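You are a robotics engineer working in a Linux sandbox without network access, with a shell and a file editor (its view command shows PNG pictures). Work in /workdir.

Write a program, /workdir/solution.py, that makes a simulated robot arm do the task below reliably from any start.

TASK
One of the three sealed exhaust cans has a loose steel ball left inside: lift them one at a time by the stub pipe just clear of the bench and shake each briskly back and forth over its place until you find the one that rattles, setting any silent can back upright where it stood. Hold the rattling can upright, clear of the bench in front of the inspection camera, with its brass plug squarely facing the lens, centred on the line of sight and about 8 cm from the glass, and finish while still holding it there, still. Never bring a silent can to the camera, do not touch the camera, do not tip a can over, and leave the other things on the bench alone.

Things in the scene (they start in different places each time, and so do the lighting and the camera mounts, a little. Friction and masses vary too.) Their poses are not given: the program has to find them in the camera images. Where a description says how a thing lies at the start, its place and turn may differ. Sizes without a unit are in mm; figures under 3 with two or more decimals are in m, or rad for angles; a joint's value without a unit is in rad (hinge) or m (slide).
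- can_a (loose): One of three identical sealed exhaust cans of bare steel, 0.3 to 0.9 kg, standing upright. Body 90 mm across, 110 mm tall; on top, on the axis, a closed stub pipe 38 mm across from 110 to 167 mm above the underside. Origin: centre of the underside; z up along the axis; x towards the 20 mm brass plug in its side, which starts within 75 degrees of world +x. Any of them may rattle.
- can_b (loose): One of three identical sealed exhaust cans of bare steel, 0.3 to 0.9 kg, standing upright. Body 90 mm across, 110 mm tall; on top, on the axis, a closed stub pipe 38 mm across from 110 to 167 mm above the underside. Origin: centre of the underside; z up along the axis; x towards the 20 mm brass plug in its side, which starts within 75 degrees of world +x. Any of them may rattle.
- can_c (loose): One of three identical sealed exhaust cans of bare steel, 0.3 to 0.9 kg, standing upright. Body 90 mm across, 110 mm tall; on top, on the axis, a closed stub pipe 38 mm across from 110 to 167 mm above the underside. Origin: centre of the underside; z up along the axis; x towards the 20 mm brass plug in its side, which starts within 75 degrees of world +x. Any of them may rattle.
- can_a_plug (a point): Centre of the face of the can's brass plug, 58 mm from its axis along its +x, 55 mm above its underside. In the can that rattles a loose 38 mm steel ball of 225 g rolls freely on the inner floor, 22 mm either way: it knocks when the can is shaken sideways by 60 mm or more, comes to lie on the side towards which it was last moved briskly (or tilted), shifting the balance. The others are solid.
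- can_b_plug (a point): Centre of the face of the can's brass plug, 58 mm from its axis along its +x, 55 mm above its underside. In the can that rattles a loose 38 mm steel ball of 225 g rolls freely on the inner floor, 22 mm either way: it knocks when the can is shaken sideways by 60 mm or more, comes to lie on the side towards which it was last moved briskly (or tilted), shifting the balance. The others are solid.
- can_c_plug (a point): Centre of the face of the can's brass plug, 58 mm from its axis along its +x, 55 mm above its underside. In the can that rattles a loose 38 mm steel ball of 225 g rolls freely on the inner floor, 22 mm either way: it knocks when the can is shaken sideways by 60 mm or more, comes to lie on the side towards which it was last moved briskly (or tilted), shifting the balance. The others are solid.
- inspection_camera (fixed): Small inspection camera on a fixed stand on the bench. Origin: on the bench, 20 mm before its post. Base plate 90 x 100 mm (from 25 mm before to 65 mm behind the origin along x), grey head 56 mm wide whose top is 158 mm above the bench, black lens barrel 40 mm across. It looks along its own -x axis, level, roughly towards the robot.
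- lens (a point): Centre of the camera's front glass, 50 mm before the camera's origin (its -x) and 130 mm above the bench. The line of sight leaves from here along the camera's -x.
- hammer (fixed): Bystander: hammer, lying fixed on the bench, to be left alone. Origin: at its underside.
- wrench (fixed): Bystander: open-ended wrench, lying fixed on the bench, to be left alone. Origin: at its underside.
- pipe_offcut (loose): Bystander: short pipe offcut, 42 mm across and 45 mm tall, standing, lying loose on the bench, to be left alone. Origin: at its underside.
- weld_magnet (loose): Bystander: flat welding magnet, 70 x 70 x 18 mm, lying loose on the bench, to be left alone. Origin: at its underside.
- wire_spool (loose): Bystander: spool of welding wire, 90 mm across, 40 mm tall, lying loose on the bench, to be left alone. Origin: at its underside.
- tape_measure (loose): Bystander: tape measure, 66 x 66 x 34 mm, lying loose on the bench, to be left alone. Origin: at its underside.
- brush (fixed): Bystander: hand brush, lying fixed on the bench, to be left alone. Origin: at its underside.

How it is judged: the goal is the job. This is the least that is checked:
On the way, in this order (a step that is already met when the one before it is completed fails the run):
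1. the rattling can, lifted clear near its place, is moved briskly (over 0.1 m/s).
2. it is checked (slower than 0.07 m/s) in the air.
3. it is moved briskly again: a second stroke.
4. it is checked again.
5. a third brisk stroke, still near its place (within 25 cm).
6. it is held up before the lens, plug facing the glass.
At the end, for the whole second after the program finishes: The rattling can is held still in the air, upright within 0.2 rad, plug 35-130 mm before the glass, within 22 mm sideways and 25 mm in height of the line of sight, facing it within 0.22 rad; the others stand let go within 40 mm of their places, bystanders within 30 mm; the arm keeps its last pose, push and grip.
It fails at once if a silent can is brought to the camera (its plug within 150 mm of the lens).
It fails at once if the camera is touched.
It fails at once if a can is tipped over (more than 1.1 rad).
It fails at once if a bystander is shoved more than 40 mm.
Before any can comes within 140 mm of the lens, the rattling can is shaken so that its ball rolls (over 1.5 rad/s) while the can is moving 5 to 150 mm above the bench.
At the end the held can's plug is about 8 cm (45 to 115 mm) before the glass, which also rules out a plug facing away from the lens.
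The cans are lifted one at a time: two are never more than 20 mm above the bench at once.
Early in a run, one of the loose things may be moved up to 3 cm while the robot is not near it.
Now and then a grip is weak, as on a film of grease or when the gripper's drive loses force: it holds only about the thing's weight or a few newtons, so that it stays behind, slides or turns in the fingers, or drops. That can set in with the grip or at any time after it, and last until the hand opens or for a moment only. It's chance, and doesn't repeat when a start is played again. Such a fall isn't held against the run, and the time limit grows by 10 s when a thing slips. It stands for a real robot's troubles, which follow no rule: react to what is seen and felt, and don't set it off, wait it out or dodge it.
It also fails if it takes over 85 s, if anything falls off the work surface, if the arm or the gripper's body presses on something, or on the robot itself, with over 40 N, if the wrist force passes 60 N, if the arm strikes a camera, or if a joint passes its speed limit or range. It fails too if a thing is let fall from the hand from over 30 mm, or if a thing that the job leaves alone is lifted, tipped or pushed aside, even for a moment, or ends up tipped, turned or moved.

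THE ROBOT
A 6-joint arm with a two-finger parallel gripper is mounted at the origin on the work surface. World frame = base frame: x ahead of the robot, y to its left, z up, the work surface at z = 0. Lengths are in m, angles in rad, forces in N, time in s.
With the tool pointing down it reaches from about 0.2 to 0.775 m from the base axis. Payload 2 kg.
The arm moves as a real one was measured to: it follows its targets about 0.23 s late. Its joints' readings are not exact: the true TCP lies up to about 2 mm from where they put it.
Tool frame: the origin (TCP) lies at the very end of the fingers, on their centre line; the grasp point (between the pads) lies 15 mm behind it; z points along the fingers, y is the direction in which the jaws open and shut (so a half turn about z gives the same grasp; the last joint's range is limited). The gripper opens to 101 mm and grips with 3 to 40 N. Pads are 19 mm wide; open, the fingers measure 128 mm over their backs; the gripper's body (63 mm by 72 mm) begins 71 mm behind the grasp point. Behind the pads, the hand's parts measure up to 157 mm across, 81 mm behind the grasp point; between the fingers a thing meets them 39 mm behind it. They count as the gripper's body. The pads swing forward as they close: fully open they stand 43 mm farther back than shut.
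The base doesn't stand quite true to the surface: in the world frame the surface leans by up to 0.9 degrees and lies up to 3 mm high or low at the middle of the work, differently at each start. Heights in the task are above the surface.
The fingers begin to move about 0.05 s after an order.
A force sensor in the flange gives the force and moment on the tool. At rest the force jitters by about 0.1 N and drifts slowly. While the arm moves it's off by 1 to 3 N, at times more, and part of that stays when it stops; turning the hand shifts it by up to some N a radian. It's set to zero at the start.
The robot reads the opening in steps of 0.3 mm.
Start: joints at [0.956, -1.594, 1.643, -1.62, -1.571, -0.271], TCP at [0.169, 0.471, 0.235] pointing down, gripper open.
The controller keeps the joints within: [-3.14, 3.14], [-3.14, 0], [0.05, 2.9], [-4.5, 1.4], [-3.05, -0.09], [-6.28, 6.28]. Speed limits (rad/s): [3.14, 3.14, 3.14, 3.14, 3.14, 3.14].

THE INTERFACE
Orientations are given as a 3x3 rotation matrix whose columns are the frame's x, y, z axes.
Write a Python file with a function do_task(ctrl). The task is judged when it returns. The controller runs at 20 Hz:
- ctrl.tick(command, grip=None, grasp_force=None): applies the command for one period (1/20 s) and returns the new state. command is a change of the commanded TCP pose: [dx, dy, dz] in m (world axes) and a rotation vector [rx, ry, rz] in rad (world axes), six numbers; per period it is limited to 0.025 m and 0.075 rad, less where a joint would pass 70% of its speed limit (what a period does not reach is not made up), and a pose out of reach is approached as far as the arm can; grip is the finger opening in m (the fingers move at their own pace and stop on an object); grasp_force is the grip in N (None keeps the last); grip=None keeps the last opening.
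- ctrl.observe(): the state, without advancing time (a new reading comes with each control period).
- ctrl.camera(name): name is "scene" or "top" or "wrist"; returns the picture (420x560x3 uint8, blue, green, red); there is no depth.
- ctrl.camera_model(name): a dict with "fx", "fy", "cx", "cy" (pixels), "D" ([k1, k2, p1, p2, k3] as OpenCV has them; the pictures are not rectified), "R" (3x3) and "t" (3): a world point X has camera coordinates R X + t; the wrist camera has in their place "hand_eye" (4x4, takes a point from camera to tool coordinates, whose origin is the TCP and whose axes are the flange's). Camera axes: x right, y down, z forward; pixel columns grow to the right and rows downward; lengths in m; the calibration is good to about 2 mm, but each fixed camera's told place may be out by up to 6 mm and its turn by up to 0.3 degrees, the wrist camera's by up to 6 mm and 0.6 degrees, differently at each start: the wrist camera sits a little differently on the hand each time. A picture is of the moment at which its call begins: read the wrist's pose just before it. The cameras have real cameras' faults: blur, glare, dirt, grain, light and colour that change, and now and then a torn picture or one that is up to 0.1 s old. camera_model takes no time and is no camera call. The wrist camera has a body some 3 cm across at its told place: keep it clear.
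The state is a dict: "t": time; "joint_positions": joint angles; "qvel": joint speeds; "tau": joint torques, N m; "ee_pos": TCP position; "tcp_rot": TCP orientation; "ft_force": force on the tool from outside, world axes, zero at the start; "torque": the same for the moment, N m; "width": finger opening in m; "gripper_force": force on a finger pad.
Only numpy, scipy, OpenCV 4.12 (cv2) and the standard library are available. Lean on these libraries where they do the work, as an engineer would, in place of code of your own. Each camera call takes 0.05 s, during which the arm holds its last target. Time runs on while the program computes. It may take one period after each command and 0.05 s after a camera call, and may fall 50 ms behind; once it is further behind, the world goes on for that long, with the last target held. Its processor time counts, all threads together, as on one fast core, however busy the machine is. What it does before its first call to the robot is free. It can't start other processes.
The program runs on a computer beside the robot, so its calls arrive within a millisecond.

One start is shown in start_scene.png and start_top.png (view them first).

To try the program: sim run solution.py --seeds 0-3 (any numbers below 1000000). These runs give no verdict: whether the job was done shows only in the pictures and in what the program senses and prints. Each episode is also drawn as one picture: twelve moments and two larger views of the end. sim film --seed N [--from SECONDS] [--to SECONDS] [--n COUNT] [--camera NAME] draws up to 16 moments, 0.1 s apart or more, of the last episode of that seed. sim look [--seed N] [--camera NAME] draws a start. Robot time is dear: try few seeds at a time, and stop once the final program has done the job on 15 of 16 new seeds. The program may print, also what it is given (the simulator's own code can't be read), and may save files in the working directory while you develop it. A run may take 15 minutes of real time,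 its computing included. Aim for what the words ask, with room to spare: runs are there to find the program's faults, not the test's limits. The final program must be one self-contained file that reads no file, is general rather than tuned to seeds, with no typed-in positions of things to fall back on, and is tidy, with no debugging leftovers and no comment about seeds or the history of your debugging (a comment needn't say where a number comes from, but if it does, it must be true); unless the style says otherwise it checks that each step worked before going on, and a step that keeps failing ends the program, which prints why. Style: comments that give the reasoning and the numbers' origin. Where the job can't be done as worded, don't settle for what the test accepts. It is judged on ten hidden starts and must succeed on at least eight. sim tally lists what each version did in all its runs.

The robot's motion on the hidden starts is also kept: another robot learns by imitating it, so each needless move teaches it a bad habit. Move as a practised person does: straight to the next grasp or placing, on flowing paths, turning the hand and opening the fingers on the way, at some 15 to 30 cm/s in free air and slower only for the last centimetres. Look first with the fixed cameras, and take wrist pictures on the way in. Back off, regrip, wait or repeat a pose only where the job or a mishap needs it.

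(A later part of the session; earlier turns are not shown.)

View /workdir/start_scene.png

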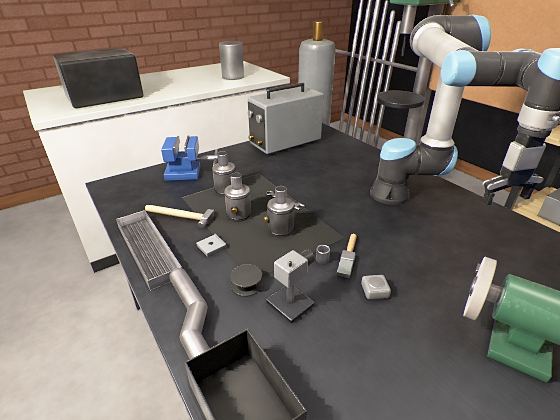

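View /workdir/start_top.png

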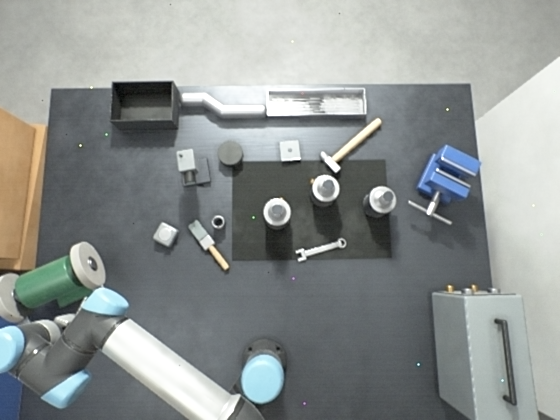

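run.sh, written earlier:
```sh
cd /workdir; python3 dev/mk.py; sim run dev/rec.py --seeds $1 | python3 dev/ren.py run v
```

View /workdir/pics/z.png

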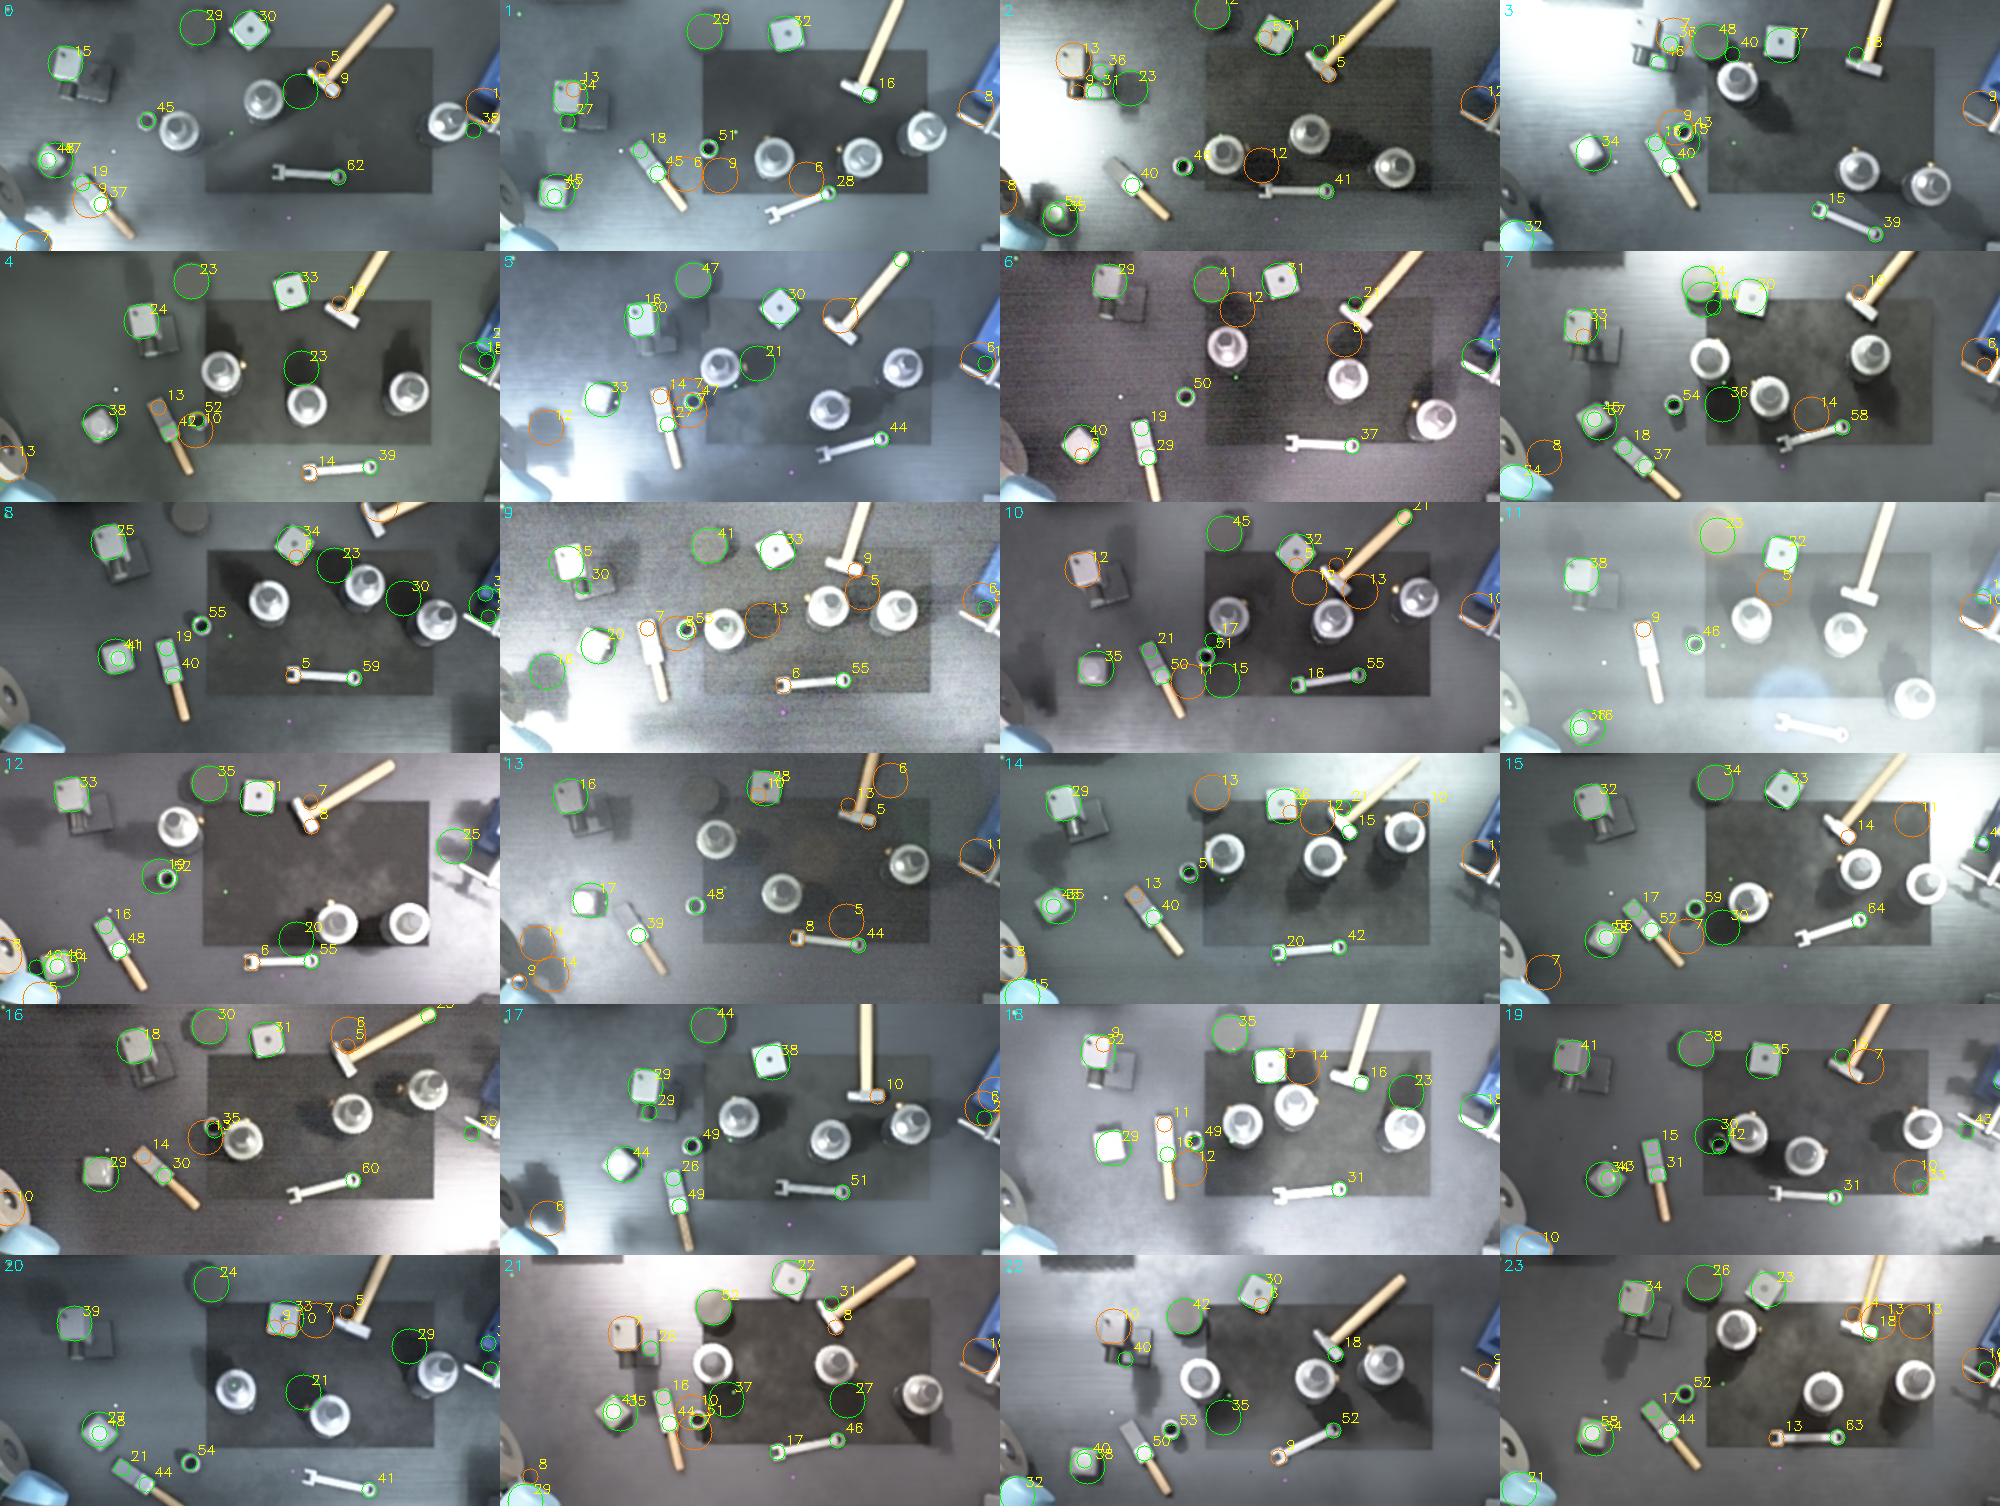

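```bash
cd /workdir; cat > dev/ed.py <<'E'
s=open('/workdir/solution.py').read()
def between(a,b,new):
    global s
    i=s.index(a);j=s.index(b,i);s=s[:i]+new+s[j:]
def rep(a,b):
    global s
    assert a in s,a
    s=s.replace(a,b)
def save(): open('/workdir/solution.py','w').write(s)
E
PYTHONPATH=dev python3 - <<'E'
from ed import *
rep("ROUND = 0.15","ROUND = 0.3")
between("    def gap_to_low","    def plan_shake",'''    def gaps_to_low(self, points):
        """Room between a can at the points and each thing lying on the bench."""
        cells = np.moveaxis((points[..., :2] - MAP_XY[0, 0]) / CELL, -1, 0)
        gaps = [ndimage.map_coordinates(self.free, cells, order=1, mode="nearest")]
        return np.array(gaps + [flat_distance(points, p) - r for p, r in self.rounds]) - CAN_R

''')
rep("lack(self.gap_to_low(points), 0.025)","lack(self.gaps_to_low(points), 0.025).sum(0)")
rep("self.gap_to_low(MAP_XY)","self.gaps_to_low(MAP_XY).min(0)")
save()
E
for s in 16 19 21 13; do bash dev/run.sh $s; done; python3 dev/t2.py 3 4 16 19 21 13; python3 dev/ev.py 21
```

View /workdir/pics/z.png

View /workdir/pics/p.png

```text
seed 16: ran (5.73 s, 0.28 s of it while the program computed)
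  peaks (forces smoothed over 0.04 s; joint_speed as a share of its limit): {'wrist_N': 0.73, 'joint_speed': 0.28}
  printed:
    stopped: the can is not standing where it should be
    end 4.3
seed 16 drawn, picture: /workdir/pics/film_34_16.png
1 run
seed 19: ran (12.7 s, 0.35 s of it while the program computed)
  peaks (forces smoothed over 0.04 s; joint_speed as a share of its limit): {'wrist_N': 7.13, 'joint_speed': 0.27}
  printed:
    can at [ 0.476 -0.006]: knocking 1.071 N m, rattles
    holding the rattling can before the lens
    end 11.2
seed 19 drawn, picture: /workdir/pics/film_35_19.png
1 run
seed 21: ran (29.39 s, 0.34 s of it while the program computed)
  peaks (forces smoothed over 0.04 s; joint_speed as a share of its limit): {'wrist_N': 11.28, 'joint_speed': 0.41}
  printed:
    can at [0.519 0.074]: knocking 0.019 N m, silent
    can at [ 0.517 -0.202]: knocking 0.017 N m, silent
    can at [ 0.449 -0.4  ]: knocking 0.721 N m, rattles
    holding the rattling can before the lens
    end 27.9
seed 21 drawn, picture: /workdir/pics/film_36_21.png
1 run
seed 13: ran (20.28 s, 0.33 s of it while the program computed)
  peaks (forces smoothed over 0.04 s; joint_speed as a share of its limit): {'wrist_N': 9.76, 'joint_speed': 0.28}
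  printed:
    can at [0.574 0.066]: knocking 0.024 N m, silent
    can at [ 0.451 -0.082]: knocking 0.864 N m, rattles
    holding the rattling can before the lens
    end 18.8
seed 13 drawn, picture: /workdir/pics/film_37_13.png
1 run
sight        3.09-3.14  (array([520.3,  72.8,   0. ]), np.float64(0.53)) seat None 0.0
sight        3.89-3.94  (array([518.8,  73.5,   0. ]), np.float64(0.52)) seat None 0.0
reach_for    0.69-3.94  (array([518.8,  73.5,   0. ]), np.float64(0.52)) seat None 0.0
close        3.94-4.44  (array([518.8,  73.5,   0. ]), np.float64(0.52)) seat [   0.    0. -126.] 0.0
measure_seat 5.09-5.14 (array([  -0.2,   -0.7, -133.5]), np.float64(0.55))  seat [   0.    0. -126.] 0.0
lift         4.44-5.14  (array([518.8,  73.5,   0. ]), np.float64(0.52)) seat [   3.    -0.7 -126. ] 2.7
measure_seat 8.04-8.09 (array([   0.8,   -0.7, -126. ]), np.float64(0.54))  seat [   3.    -0.7 -126. ] 2.7
shake        5.14-8.09 0.019  seat [   3.    -0.7 -126. ] 2.7
set_down     8.09-9.34  (array([518.7,  73.5,   0. ]), np.float64(0.54)) seat [   3.    -0.7 -126. ] 2.7
sight        10.99-11.04  (array([ 516.5, -204. ,    0.8]), np.float64(-1.37)) seat [   3.    -0.7 -126. ] 2.7
sight        11.99-12.04  (array([ 517.3, -202.5,    0.8]), np.float64(-1.46)) seat [   3.    -0.7 -126. ] 2.7
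reach_for    9.59-12.04  (array([ 517.3, -202.5,    0.8]), np.float64(-1.46)) seat [   3.    -0.7 -126. ] 2.7
close        12.04-12.54  (array([ 517.3, -202.5,    0.8]), np.float64(-1.46)) seat [   0.    0. -126.] 0.0
measure_seat 13.19-13.24 (array([  -0.5,   -1.3, -124.5]), np.float64(-0.78))  seat [   0.    0. -126.] 0.0
lift         12.54-13.24  (array([ 517.3, -202.5,    0.8]), np.float64(-1.46)) seat [  -1.1   -1.3 -126. ] 4.6
measure_seat 16.14-16.19 (array([  -1.3,   -1.1, -126. ]), np.float64(-0.78))  seat [  -1.1   -1.3 -126. ] 4.6
shake        13.24-16.19 0.017  seat [  -1.1   -1.3 -126. ] 4.6
set_down     16.19-17.39  (array([ 517.1, -202.3,    0.8]), np.float64(-1.44)) seat [  -1.1   -1.3 -126. ] 4.6
sight        18.79-18.84  (array([ 449., -402.,    3.]), np.float64(-1.07)) seat [  -1.1   -1.3 -126. ] 4.6
sight        19.59-19.64  (array([ 449. , -399.7,    3. ]), np.float64(-1.09)) seat [  -1.1   -1.3 -126. ] 4.6
reach_for    17.64-19.64  (array([ 449. , -399.7,    3. ]), np.float64(-1.09)) seat [  -1.1   -1.3 -126. ] 4.6
close        19.64-20.14  (array([ 449. , -399.7,    3. ]), np.float64(-1.09)) seat [   0.    0. -126.] 0.0
measure_seat 20.79-20.84 (array([   1.5,   -1.2, -123. ]), np.float64(-0.71))  seat [   0.    0. -126.] 0.0
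lift         20.14-20.84  (array([ 449. , -399.7,    3. ]), np.float64(-1.09)) seat [   0.2   -1.2 -126. ] 7.7
measure_seat 23.74-23.79 (array([   0.6,   -0.9, -124.5]), np.float64(-0.72))  seat [   0.2   -1.2 -126. ] 7.7
shake        20.84-23.79 0.721  seat [   0.2   -1.2 -126. ] 7.7
measure_seat 27.89-27.94 (array([   0.5,   -0.8, -124.5]), np.float64(-0.72))  seat [   0.2   -1.2 -126. ] 7.7
present      23.79-27.94  (array([ 449. , -399.7,    3. ]), np.float64(-1.09)) seat [   0.2   -1.2 -126. ] 7.7
```

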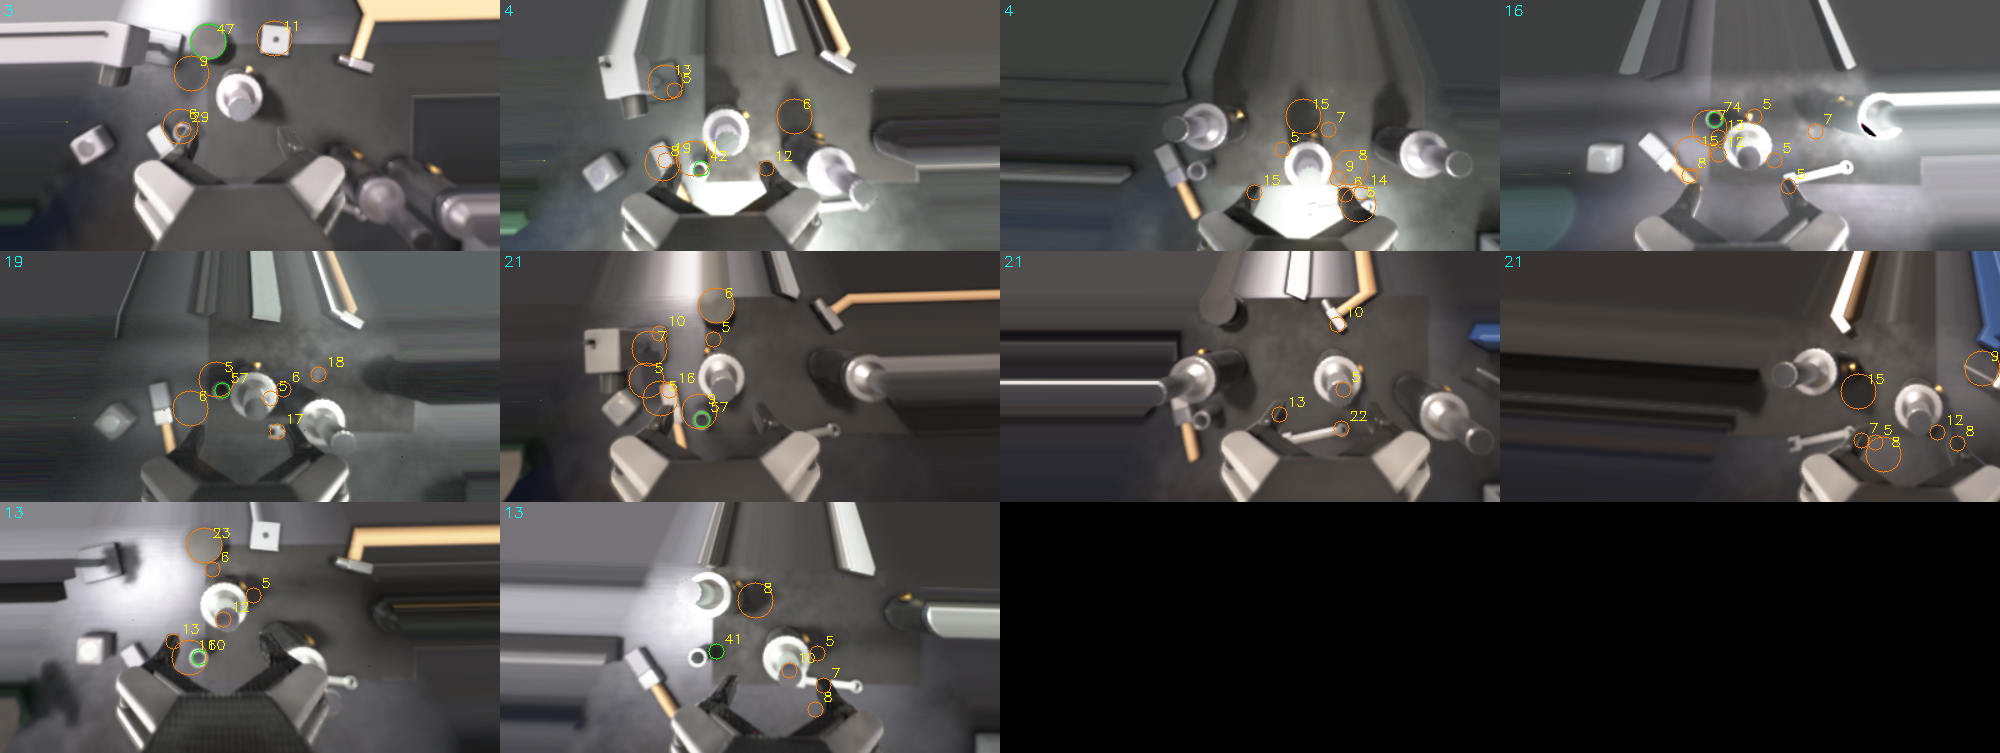

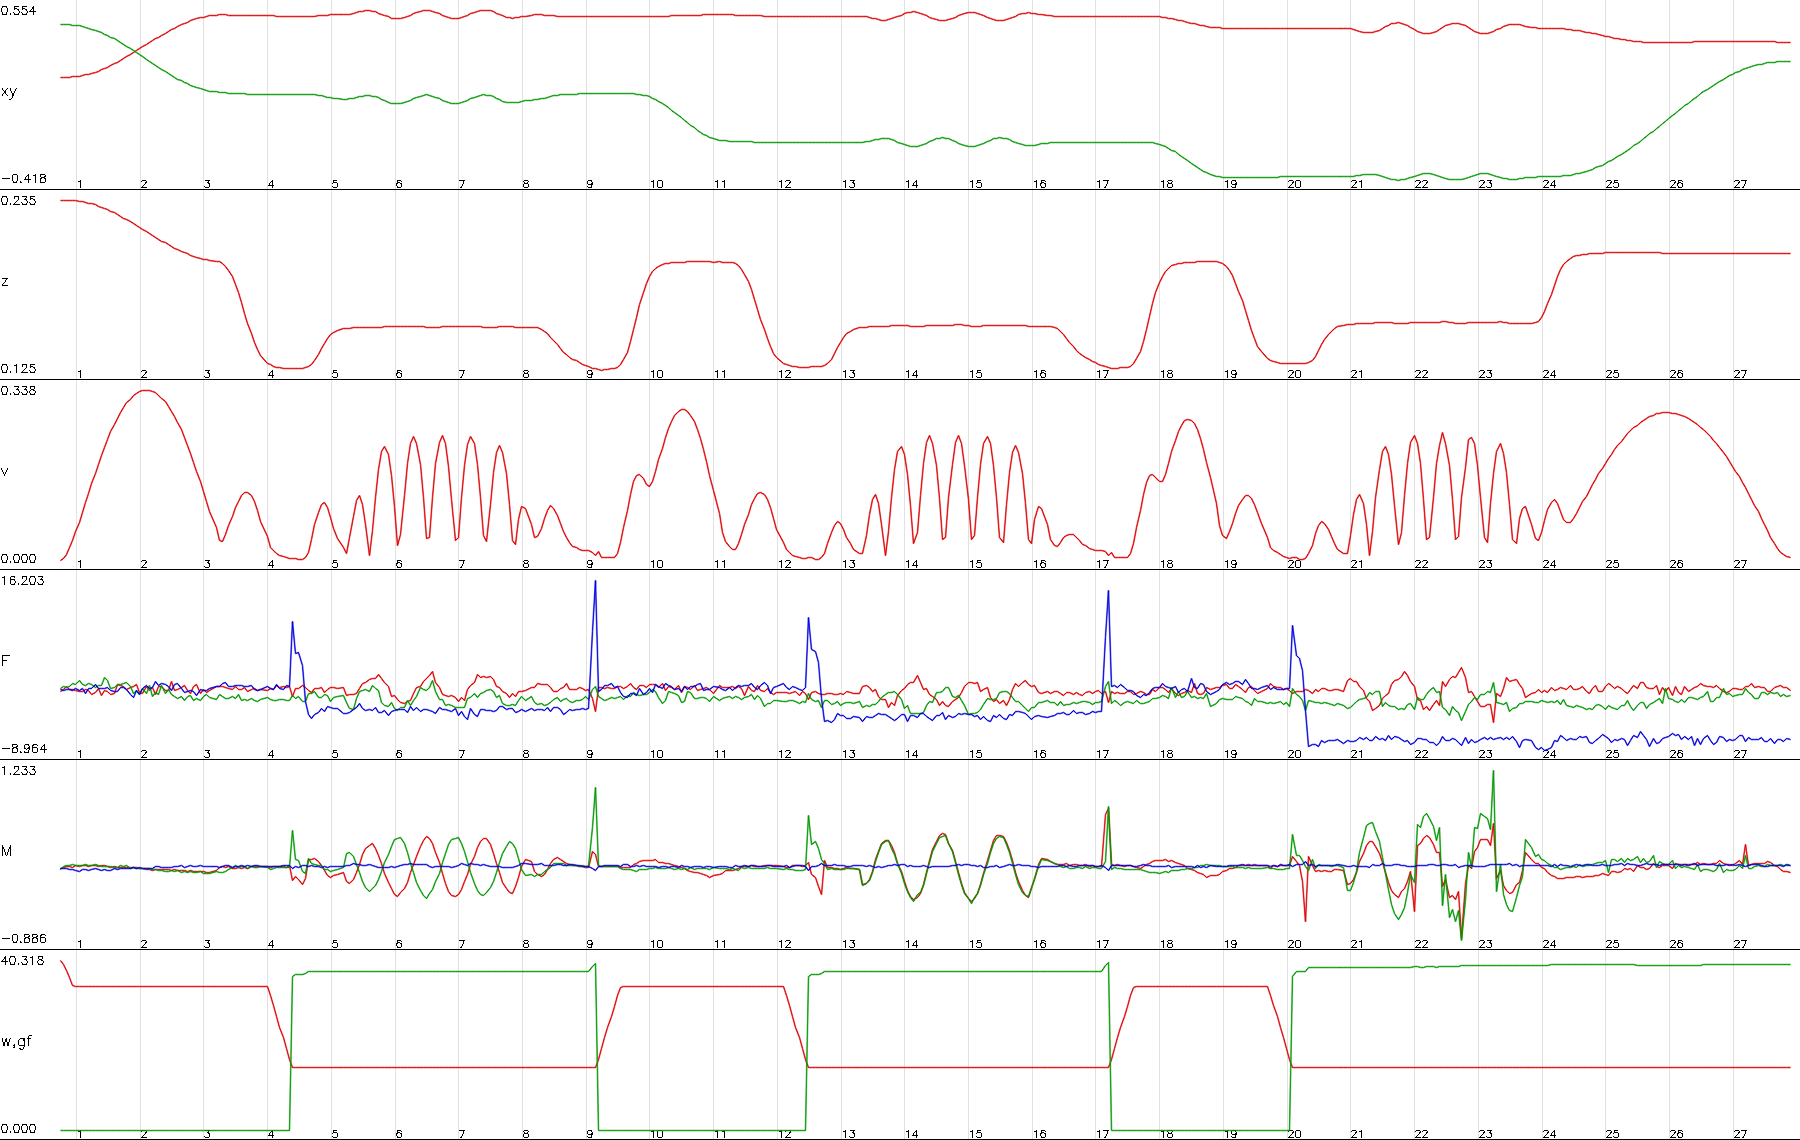

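```bash
cd /workdir; python3 dev/ov.py 16 21 13
```

View /workdir/pics/w.png

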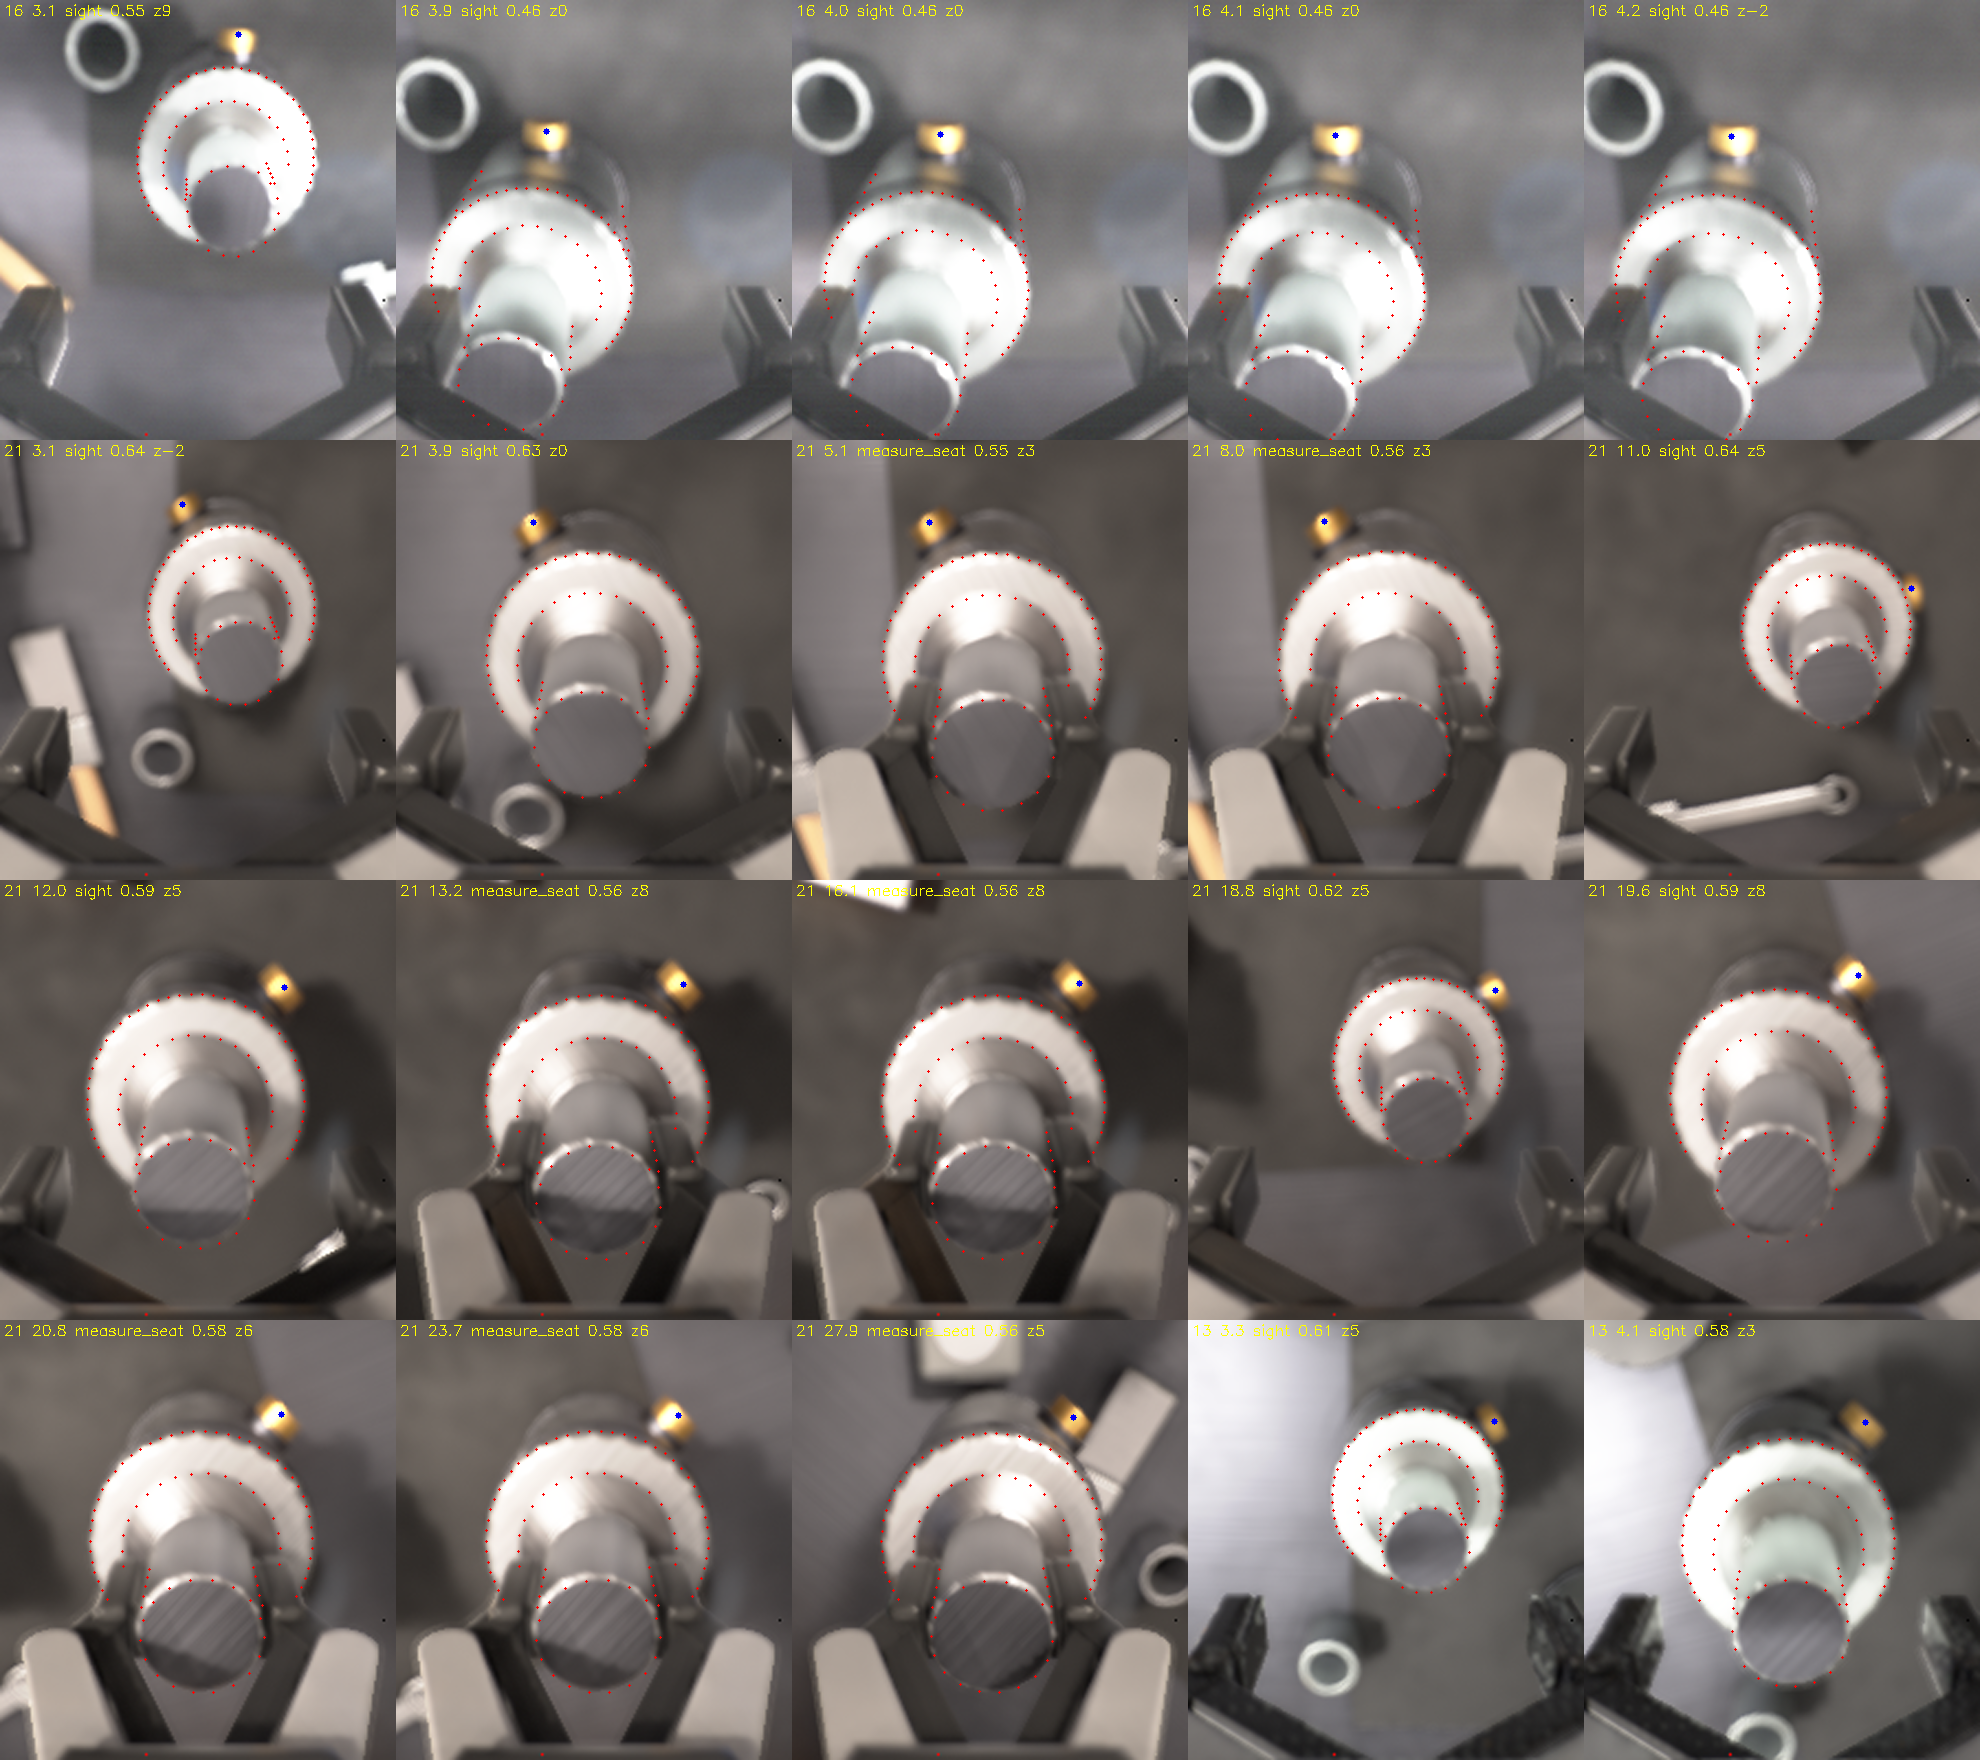

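```bash
cd /workdir; python3 dev/ev.py 16; cat > dev/t3.py <<'E'
from ov import *
L=pickle.load(open('data/run_16.pkl','rb'));print(L['cans'])
for p in L['pics']:
    if p[3]=='sight':
        v=wv(L,p);g=p[1]['ee_pos']*[1,1,0];print(p[1]['t'],p[1]['ee_pos'],v.locate_can(g,.045),v.locate(arc(.021,.045,48),g+[.02,.07,0],.05))
E
python3 dev/t3.py
```

```text
sight        3.08-3.13  (array([471.5,   9.8,   3.8]), np.float64(-0.11)) seat None 0.0
[{'place': array([ 0.524  , -0.23625,  0.     ]), 'seen_from_top': array([ 0.524  , -0.23625,  0.     ]), 'home': None, 'plug': None, 'knock': 0.0}, {'place': array([ 0.58025, -0.40875,  0.     ]), 'seen_from_top': array([ 0.58025, -0.40875,  0.     ]), 'home': None, 'plug': None, 'knock': 0.0}, {'place': array([0.4715 , 0.00975, 0.00375]), 'seen_from_top': array([0.4655, 0.0135, 0.    ]), 'home': None, 'plug': np.float64(-0.11284795656006974), 'knock': 0.0}]
3.0833 [0.45875565 0.02447631 0.19595709] (array([0.47075565, 0.00872631, 0.        ]), 0.5170466303825378) (array([0.51550565, 0.08247631, 0.        ]), 0.7581377029418945)
3.8833 [0.47152213 0.00979725 0.13780597] (array([0.44602213, 0.03679725, 0.        ]), 0.46350476145744324) (array([0.51102213, 0.09029725, 0.        ]), 0.7545921206474304)
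3.9833 [0.47151265 0.00980104 0.13336558] (array([0.44601265, 0.03680104, 0.        ]), 0.4625900387763977) (array([0.51101265, 0.09030104, 0.        ]), 0.7706740498542786)
4.0833 [0.47154528 0.00979892 0.13134382] (array([0.44604528, 0.03679892, 0.        ]), 0.4558517038822174) (array([0.51104528, 0.09029892, 0.        ]), 0.7788555026054382)
4.1833 [0.47155599 0.00979599 0.1304542 ] (array([0.44605599, 0.03679599, 0.        ]), 0.4542543292045593) (array([0.51030599, 0.09029599, 0.        ]), 0.7822470664978027)
```

```bash
cd /workdir; PYTHONPATH=dev python3 - <<'E'
from ed import *
rep("OPEN = 0.085         # 23 mm of room each side of the stub","OPEN = 0.101         # fully open, the pads stand back level with the stub's top and can't land on it")
between("        arm.tick()\n        self.bench.refresh","    def grasp_yaw","        arm.tick()\n        self.bench.refresh(view, can)\n        self.come_down(can)\n\n")
between("    def come_down","    def close",'''    def come_down(self, can):
        """Finish the descent, feeling for an obstacle, and centre on the stub once more."""
        arm = self.arm
        before = arm.lift_force(5)
        for _ in range(TRIES):
            if arm.finish(0.2, until=lambda: arm.state["ft_force"][2] > before + 8):
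                arm.halt()
                arm.move([*arm.goal[:2], HOVER_Z, arm.goal[3]], 0.3)
                raise Mishap("the fingers met something on the way down")
            view = self.sight(can, 0.045)  # it may have been moved since the last picture
            aside = flat_distance(can.place, arm.goal)
            arm.move([*can.place[:2], can.place[2] + GRASP_Z, arm.goal[3]], 0.15 + 8 * aside)
            if aside < 0.01:  # so little is made good while the fingers close
                return view
        raise Failure("could not centre the hand over the can")

''')
rep("        self.come_down(can)\n\n    def grasp_yaw","        return self.come_down(can)\n\n    def grasp_yaw")
rep("                    self.come_down(can)\n                    return\n","                    return self.come_down(can)\n")
rep("            self.sight(can, 0.12)\n        self.reach_for(can)","            self.sight(can, 0.12)\n        return self.reach_for(can)")
between("                if attempt == 0:","                if rattles is None","                view = self.recover(can) if attempt else self.reach_for(can)\n                self.close(can, view)\n")
between("    def close(self","        arm.run(0.8",'''    def close(self, can, view):
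        """Grip the stub, looking over the neighbours in `view` while the fingers travel."""
        arm = self.arm
        arm.grip = SHUT
        arm.tick()
        self.bench.refresh(view, can)
        arm.run(0.2)
        self.empty_force = arm.lift_force(5)  # the fingers have not reached the stub yet
''')
between("    def measure_seat","    def finish_holding",'''    def measure_seat(self, slide=0.0):
        """(seat, score) of the held can, allowing for it to have slid down by up to `slide`."""
        view, pose = self.arm.look(), self.arm.pose()
        guess = pose[:3] + turn(pose[3]) @ self.seat - [0, 0, slide / 2]
        place, score = view.locate_can(guess, 0.024, 0.6 * slide)
        if score < 0.3:
            return None
        plug = find_plug(view, place)
        if plug is not None:
            self.plug_in_hand = wrap(plug - pose[3])
        return (place - pose[:3]) @ turn(pose[3])

    def check_seat(self, tolerance):
        """Raise Mishap if the can has slid or swung in the fingers; else return how it sits.

        Both show as a shift along the hand's x: a swing directly, a slide by 0.4 mm for each
        mm, because the camera looks in aslant. That is surer than going by apparent size.
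        """
        if self.arm.state["gripper_force"] < 0.4 * GRIP_FORCE:
            raise Mishap("the grip is weak")
        for _ in range(2):  # one bad picture is no slip
            seat = self.measure_seat()
            if seat is not None and abs(seat[0] - self.seat[0]) < tolerance:
                return seat
        raise Mishap("the can moved in the fingers")

''')
rep('"""(seat, score) of the held can, allowing for it to have slid down by up to `slide`."""','"""The held can\'s seat, if it has slid by no more than `slide`, else None; notes the plug."""')
rep("seat, plug = self.measure_seat() if arm.state[\"width\"] > 0.03 else (None, None)","seat = self.measure_seat(0.04) if arm.state[\"width\"] > 0.03 else None")
rep("                self.plug_in_hand = self.plug_in_hand if plug is None else plug\n","")
rep("                + lack(self.gaps_to_low(points), 0.025).sum(0)\n","                + (lack(low, 0.02) + 0.15 * lack(low, 0.05)).sum(0)\n")
rep("        def lack(room","        tall, low = self.gap_to_tall(points, can), self.gaps_to_low(points)\n\n        def lack(room")
rep("3 * lack(self.gap_to_tall(points, can), 0.035)","3 * lack(tall, 0.035) + 0.1 * lack(tall, 0.08)")
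rep("[:, None]\n                - 0.02 * np.minimum(self.gap_to_tall(points, can).min(-1), 0.1))","[:, None])")
rep("        if gaps[best].min() <","        if gaps[best].min() <")
rep("                arm.run(0.25)  # the fingers are above the stub before the next move gathers pace","                arm.run(0.2)  # the fingers are above the stub before the next move gathers pace")
save()
E
sed -i "s/(f(r\[0\]),r\[1\] and round(r\[1\],2))/f(r)/" dev/ev.py
cat > dev/end.py <<'E'
from ov import *
ims=[]
for k in sys.argv[1:]:
    L=pickle.load(open(f'data/run_{k}.pkl','rb'));p=L['pics'][-1];v=wv(L,p);o,y=L['insp'];tcp=p[1]['ee_pos']
    pl,s=v.locate_can(tcp-[0,0,.126],.012);a=find_plug(v,pl)
    R=turn(y);t=np.linspace(0,2*np.pi,40,endpoint=False);ring=lambda r:np.stack([np.c_[t*0-.05,r*np.cos(t),.13+r*np.sin(t)],np.c_[t*0,-np.sin(t),np.cos(t)]],1)
    E=np.concatenate([ring(.02),ring(.015),polyline([[-.05,.02,.13],[-.02,.02,.13]],10),polyline([[-.05,-.02,.13],[-.02,-.02,.13]],10)])@R.T
    o2,s2=v.locate(E,o,.021);lens=o2-.05*heading(y);plug=pl+.058*heading(a if a is not None else y)
    d=(plug-lens)@R
    print(k,'gap %.0f side %.0f  height %.0f  facing %.2f  (score %.2f)'%(-d[0]*1e3,d[1]*1e3,(pl[2]+.055-.13)*1e3,wrap((a if a is not None else 9)-y),s2),'yaws',np.round([f[1] for f in L['fits']],2),'terr',(np.array(L['terr'])[:,:2]*1e3).round().tolist() if L['terr'] else None)
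    im=cv2.resize(p[2][0:200,130:410],None,fx=1.7,fy=1.7,interpolation=cv2.INTER_CUBIC);im=np.uint8(255*(im/255)**.7);P=lambda x:((v.pixels(x)-[130,0]+.5)*1.7).astype(int)
    for u in P(E[::2,0]+o2): cv2.circle(im,tuple(u),1,(0,0,255),-1)
    cv2.circle(im,tuple(P(plug+[0,0,.055])),2,(255,0,0),-1);cv2.putText(im,k,(3,15),0,.6,(0,255,255));ims.append(im)
while len(ims)%4: ims.append(ims[0]*0)
cv2.imwrite('pics/w.png',np.vstack([np.hstack(ims[j:j+4]) for j in range(0,len(ims),4)]))
E
for s in 16 5 9; do bash dev/run.sh $s; done; python3 dev/end.py 3 4 13 19 21 16 5 9; python3 dev/ev.py 16
```

View /workdir/pics/w.png

```text
seed 16: ran (21.97 s, 0.33 s of it while the program computed)
  peaks (forces smoothed over 0.04 s; joint_speed as a share of its limit): {'wrist_N': 17.49, 'joint_speed': 0.28}
  printed:
    can at [0.448 0.038]: knocking 0.035 N m, silent
    can at [ 0.528 -0.232]: knocking 0.291 N m, rattles
    holding the rattling can before the lens
    end 20.5
seed 16 drawn, picture: /workdir/pics/film_38_16.png
1 run
seed 5: ran (30.58 s, 0.33 s of it while the program computed)
  peaks (forces smoothed over 0.04 s; joint_speed as a share of its limit): {'wrist_N': 13.18, 'joint_speed': 0.43}
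  printed:
    can at [0.509 0.062]: knocking 0.023 N m, silent
    can at [ 0.414 -0.189]: knocking 0.040 N m, silent
    can at [ 0.532 -0.371]: knocking 0.734 N m, rattles
    holding the rattling can before the lens
    end 29.1
seed 5 drawn, picture: /workdir/pics/film_39_5.png
1 run
seed 9: ran (38.68 s, 0.33 s of it while the program computed)
  peaks (forces smoothed over 0.04 s; joint_speed as a share of its limit): {'wrist_N': 15.93, 'joint_speed': 0.26}
  printed:
    can at [0.468 0.068]: knocking 0.022 N m, silent
    can at [ 0.532 -0.189]: knocking 0.543 N m, rattles
    20.3 s: the can moved in the fingers
    24.7 s: the can moved in the fingers
    28.9 s: the can moved in the fingers
    33.0 s: the can moved in the fingers
    37.2 s: the can moved in the fingers
    stopped: could not keep hold of the can
    end 37.2
seed 9 drawn, picture: /workdir/pics/film_40_9.png
1 run
3 gap 77 side 4  height 4  facing 0.01  (score 0.41) yaws [-0.15 -0.18] terr [[-2.0, 4.0]]
4 gap 84 side -1  height 1  facing 0.00  (score 0.61) yaws [0.18 0.21] terr [[1.0, -2.0], [0.0, 0.0]]
13 gap 81 side 4  height -1  facing -0.01  (score 0.48) yaws [0.21 0.21] terr [[-7.0, -6.0], [-7.0, -5.0]]
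19 gap 81 side 8  height -1  facing -0.01  (score 0.27) yaws [-0.12 -0.15] terr [[-5.0, -7.0]]
21 gap 79 side 2  height -1  facing -0.01  (score 0.45) yaws [0.   0.06] terr [[-10.0, -8.0], [-9.0, -5.0], [-10.0, -3.0]]
16 gap 75 side -0  height -1  facing -0.01  (score 0.48) yaws [0.33 0.33] terr [[4.0, 4.0]]
5 gap 81 side -1  height -0  facing -0.01  (score 0.41) yaws [0.09 0.12] terr [[-0.0, -2.0], [-1.0, 1.0]]
9 gap 130 side 0  height -49  facing 0.01  (score 0.11) yaws [0.24 0.27] terr [[-7.0, -5.0]]
sight        3.12-3.17  (array([468.5,  15.8,   4.5]), np.float64(-0.07)) seat None 0.0
sight        4.03-4.08  (array([447.5,  37.5,   4.5]), np.float64(-0.1)) seat None 0.0
sight        4.62-4.67  (array([448.3,  37.5,   4.5]), np.float64(-0.08)) seat None 0.0
reach_for    0.68-4.67  (array([448.3,  37.5,   4.5]), np.float64(-0.08)) seat None 0.0
close        4.67-5.33  (array([448.3,  37.5,   4.5]), np.float64(-0.08)) seat [   0.    0. -126.] 0.0
measure_seat 5.97-6.03 [   0.    -1.5 -126. ]  seat [   0.    0. -126.] 0.0
lift         5.33-6.03  (array([448.3,  37.5,   4.5]), np.float64(-0.08)) seat [   0.    -1.5 -126. ] 4.6
measure_seat 8.93-8.97 [   0.    -0.7 -126. ]  seat [   0.    -1.5 -126. ] 4.6
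shake        6.03-8.97 0.035  seat [   0.    -1.5 -126. ] 4.6
set_down     8.97-10.28  (array([448.3,  37.5,   4.5]), np.float64(-0.06)) seat [   0.    -1.5 -126. ] 4.6
sight        11.93-11.97  (array([ 527.8, -233.2,    4.5]), np.float64(0.84)) seat [   0.    -1.5 -126. ] 4.6
sight        12.82-12.88  (array([ 527.8, -232.5,    4.5]), np.float64(0.83)) seat [   0.    -1.5 -126. ] 4.6
reach_for    10.47-12.88  (array([ 527.8, -232.5,    4.5]), np.float64(0.83)) seat [   0.    -1.5 -126. ] 4.6
close        12.88-13.53  (array([ 527.8, -232.5,    4.5]), np.float64(0.83)) seat [   0.    0. -126.] 0.0
measure_seat 14.18-14.22 [  -0.1   -0.7 -126. ]  seat [   0.    0. -126.] 0.0
lift         13.53-14.22  (array([ 527.8, -232.5,    4.5]), np.float64(0.83)) seat [  -0.1   -0.7 -126. ] 9.3
measure_seat 17.12-17.18 [  -0.1   -0.7 -126. ]  seat [  -0.1   -0.7 -126. ] 9.3
shake        14.22-17.18 0.291  seat [  -0.1   -0.7 -126. ] 9.3
measure_seat 20.48-20.52 [  -0.1   -0.7 -126. ]  seat [  -0.1   -0.7 -126. ] 9.3
present      17.18-20.52  (array([ 527.8, -232.5,    4.5]), np.float64(0.83)) seat [  -0.1   -0.7 -126. ] 9.3
```

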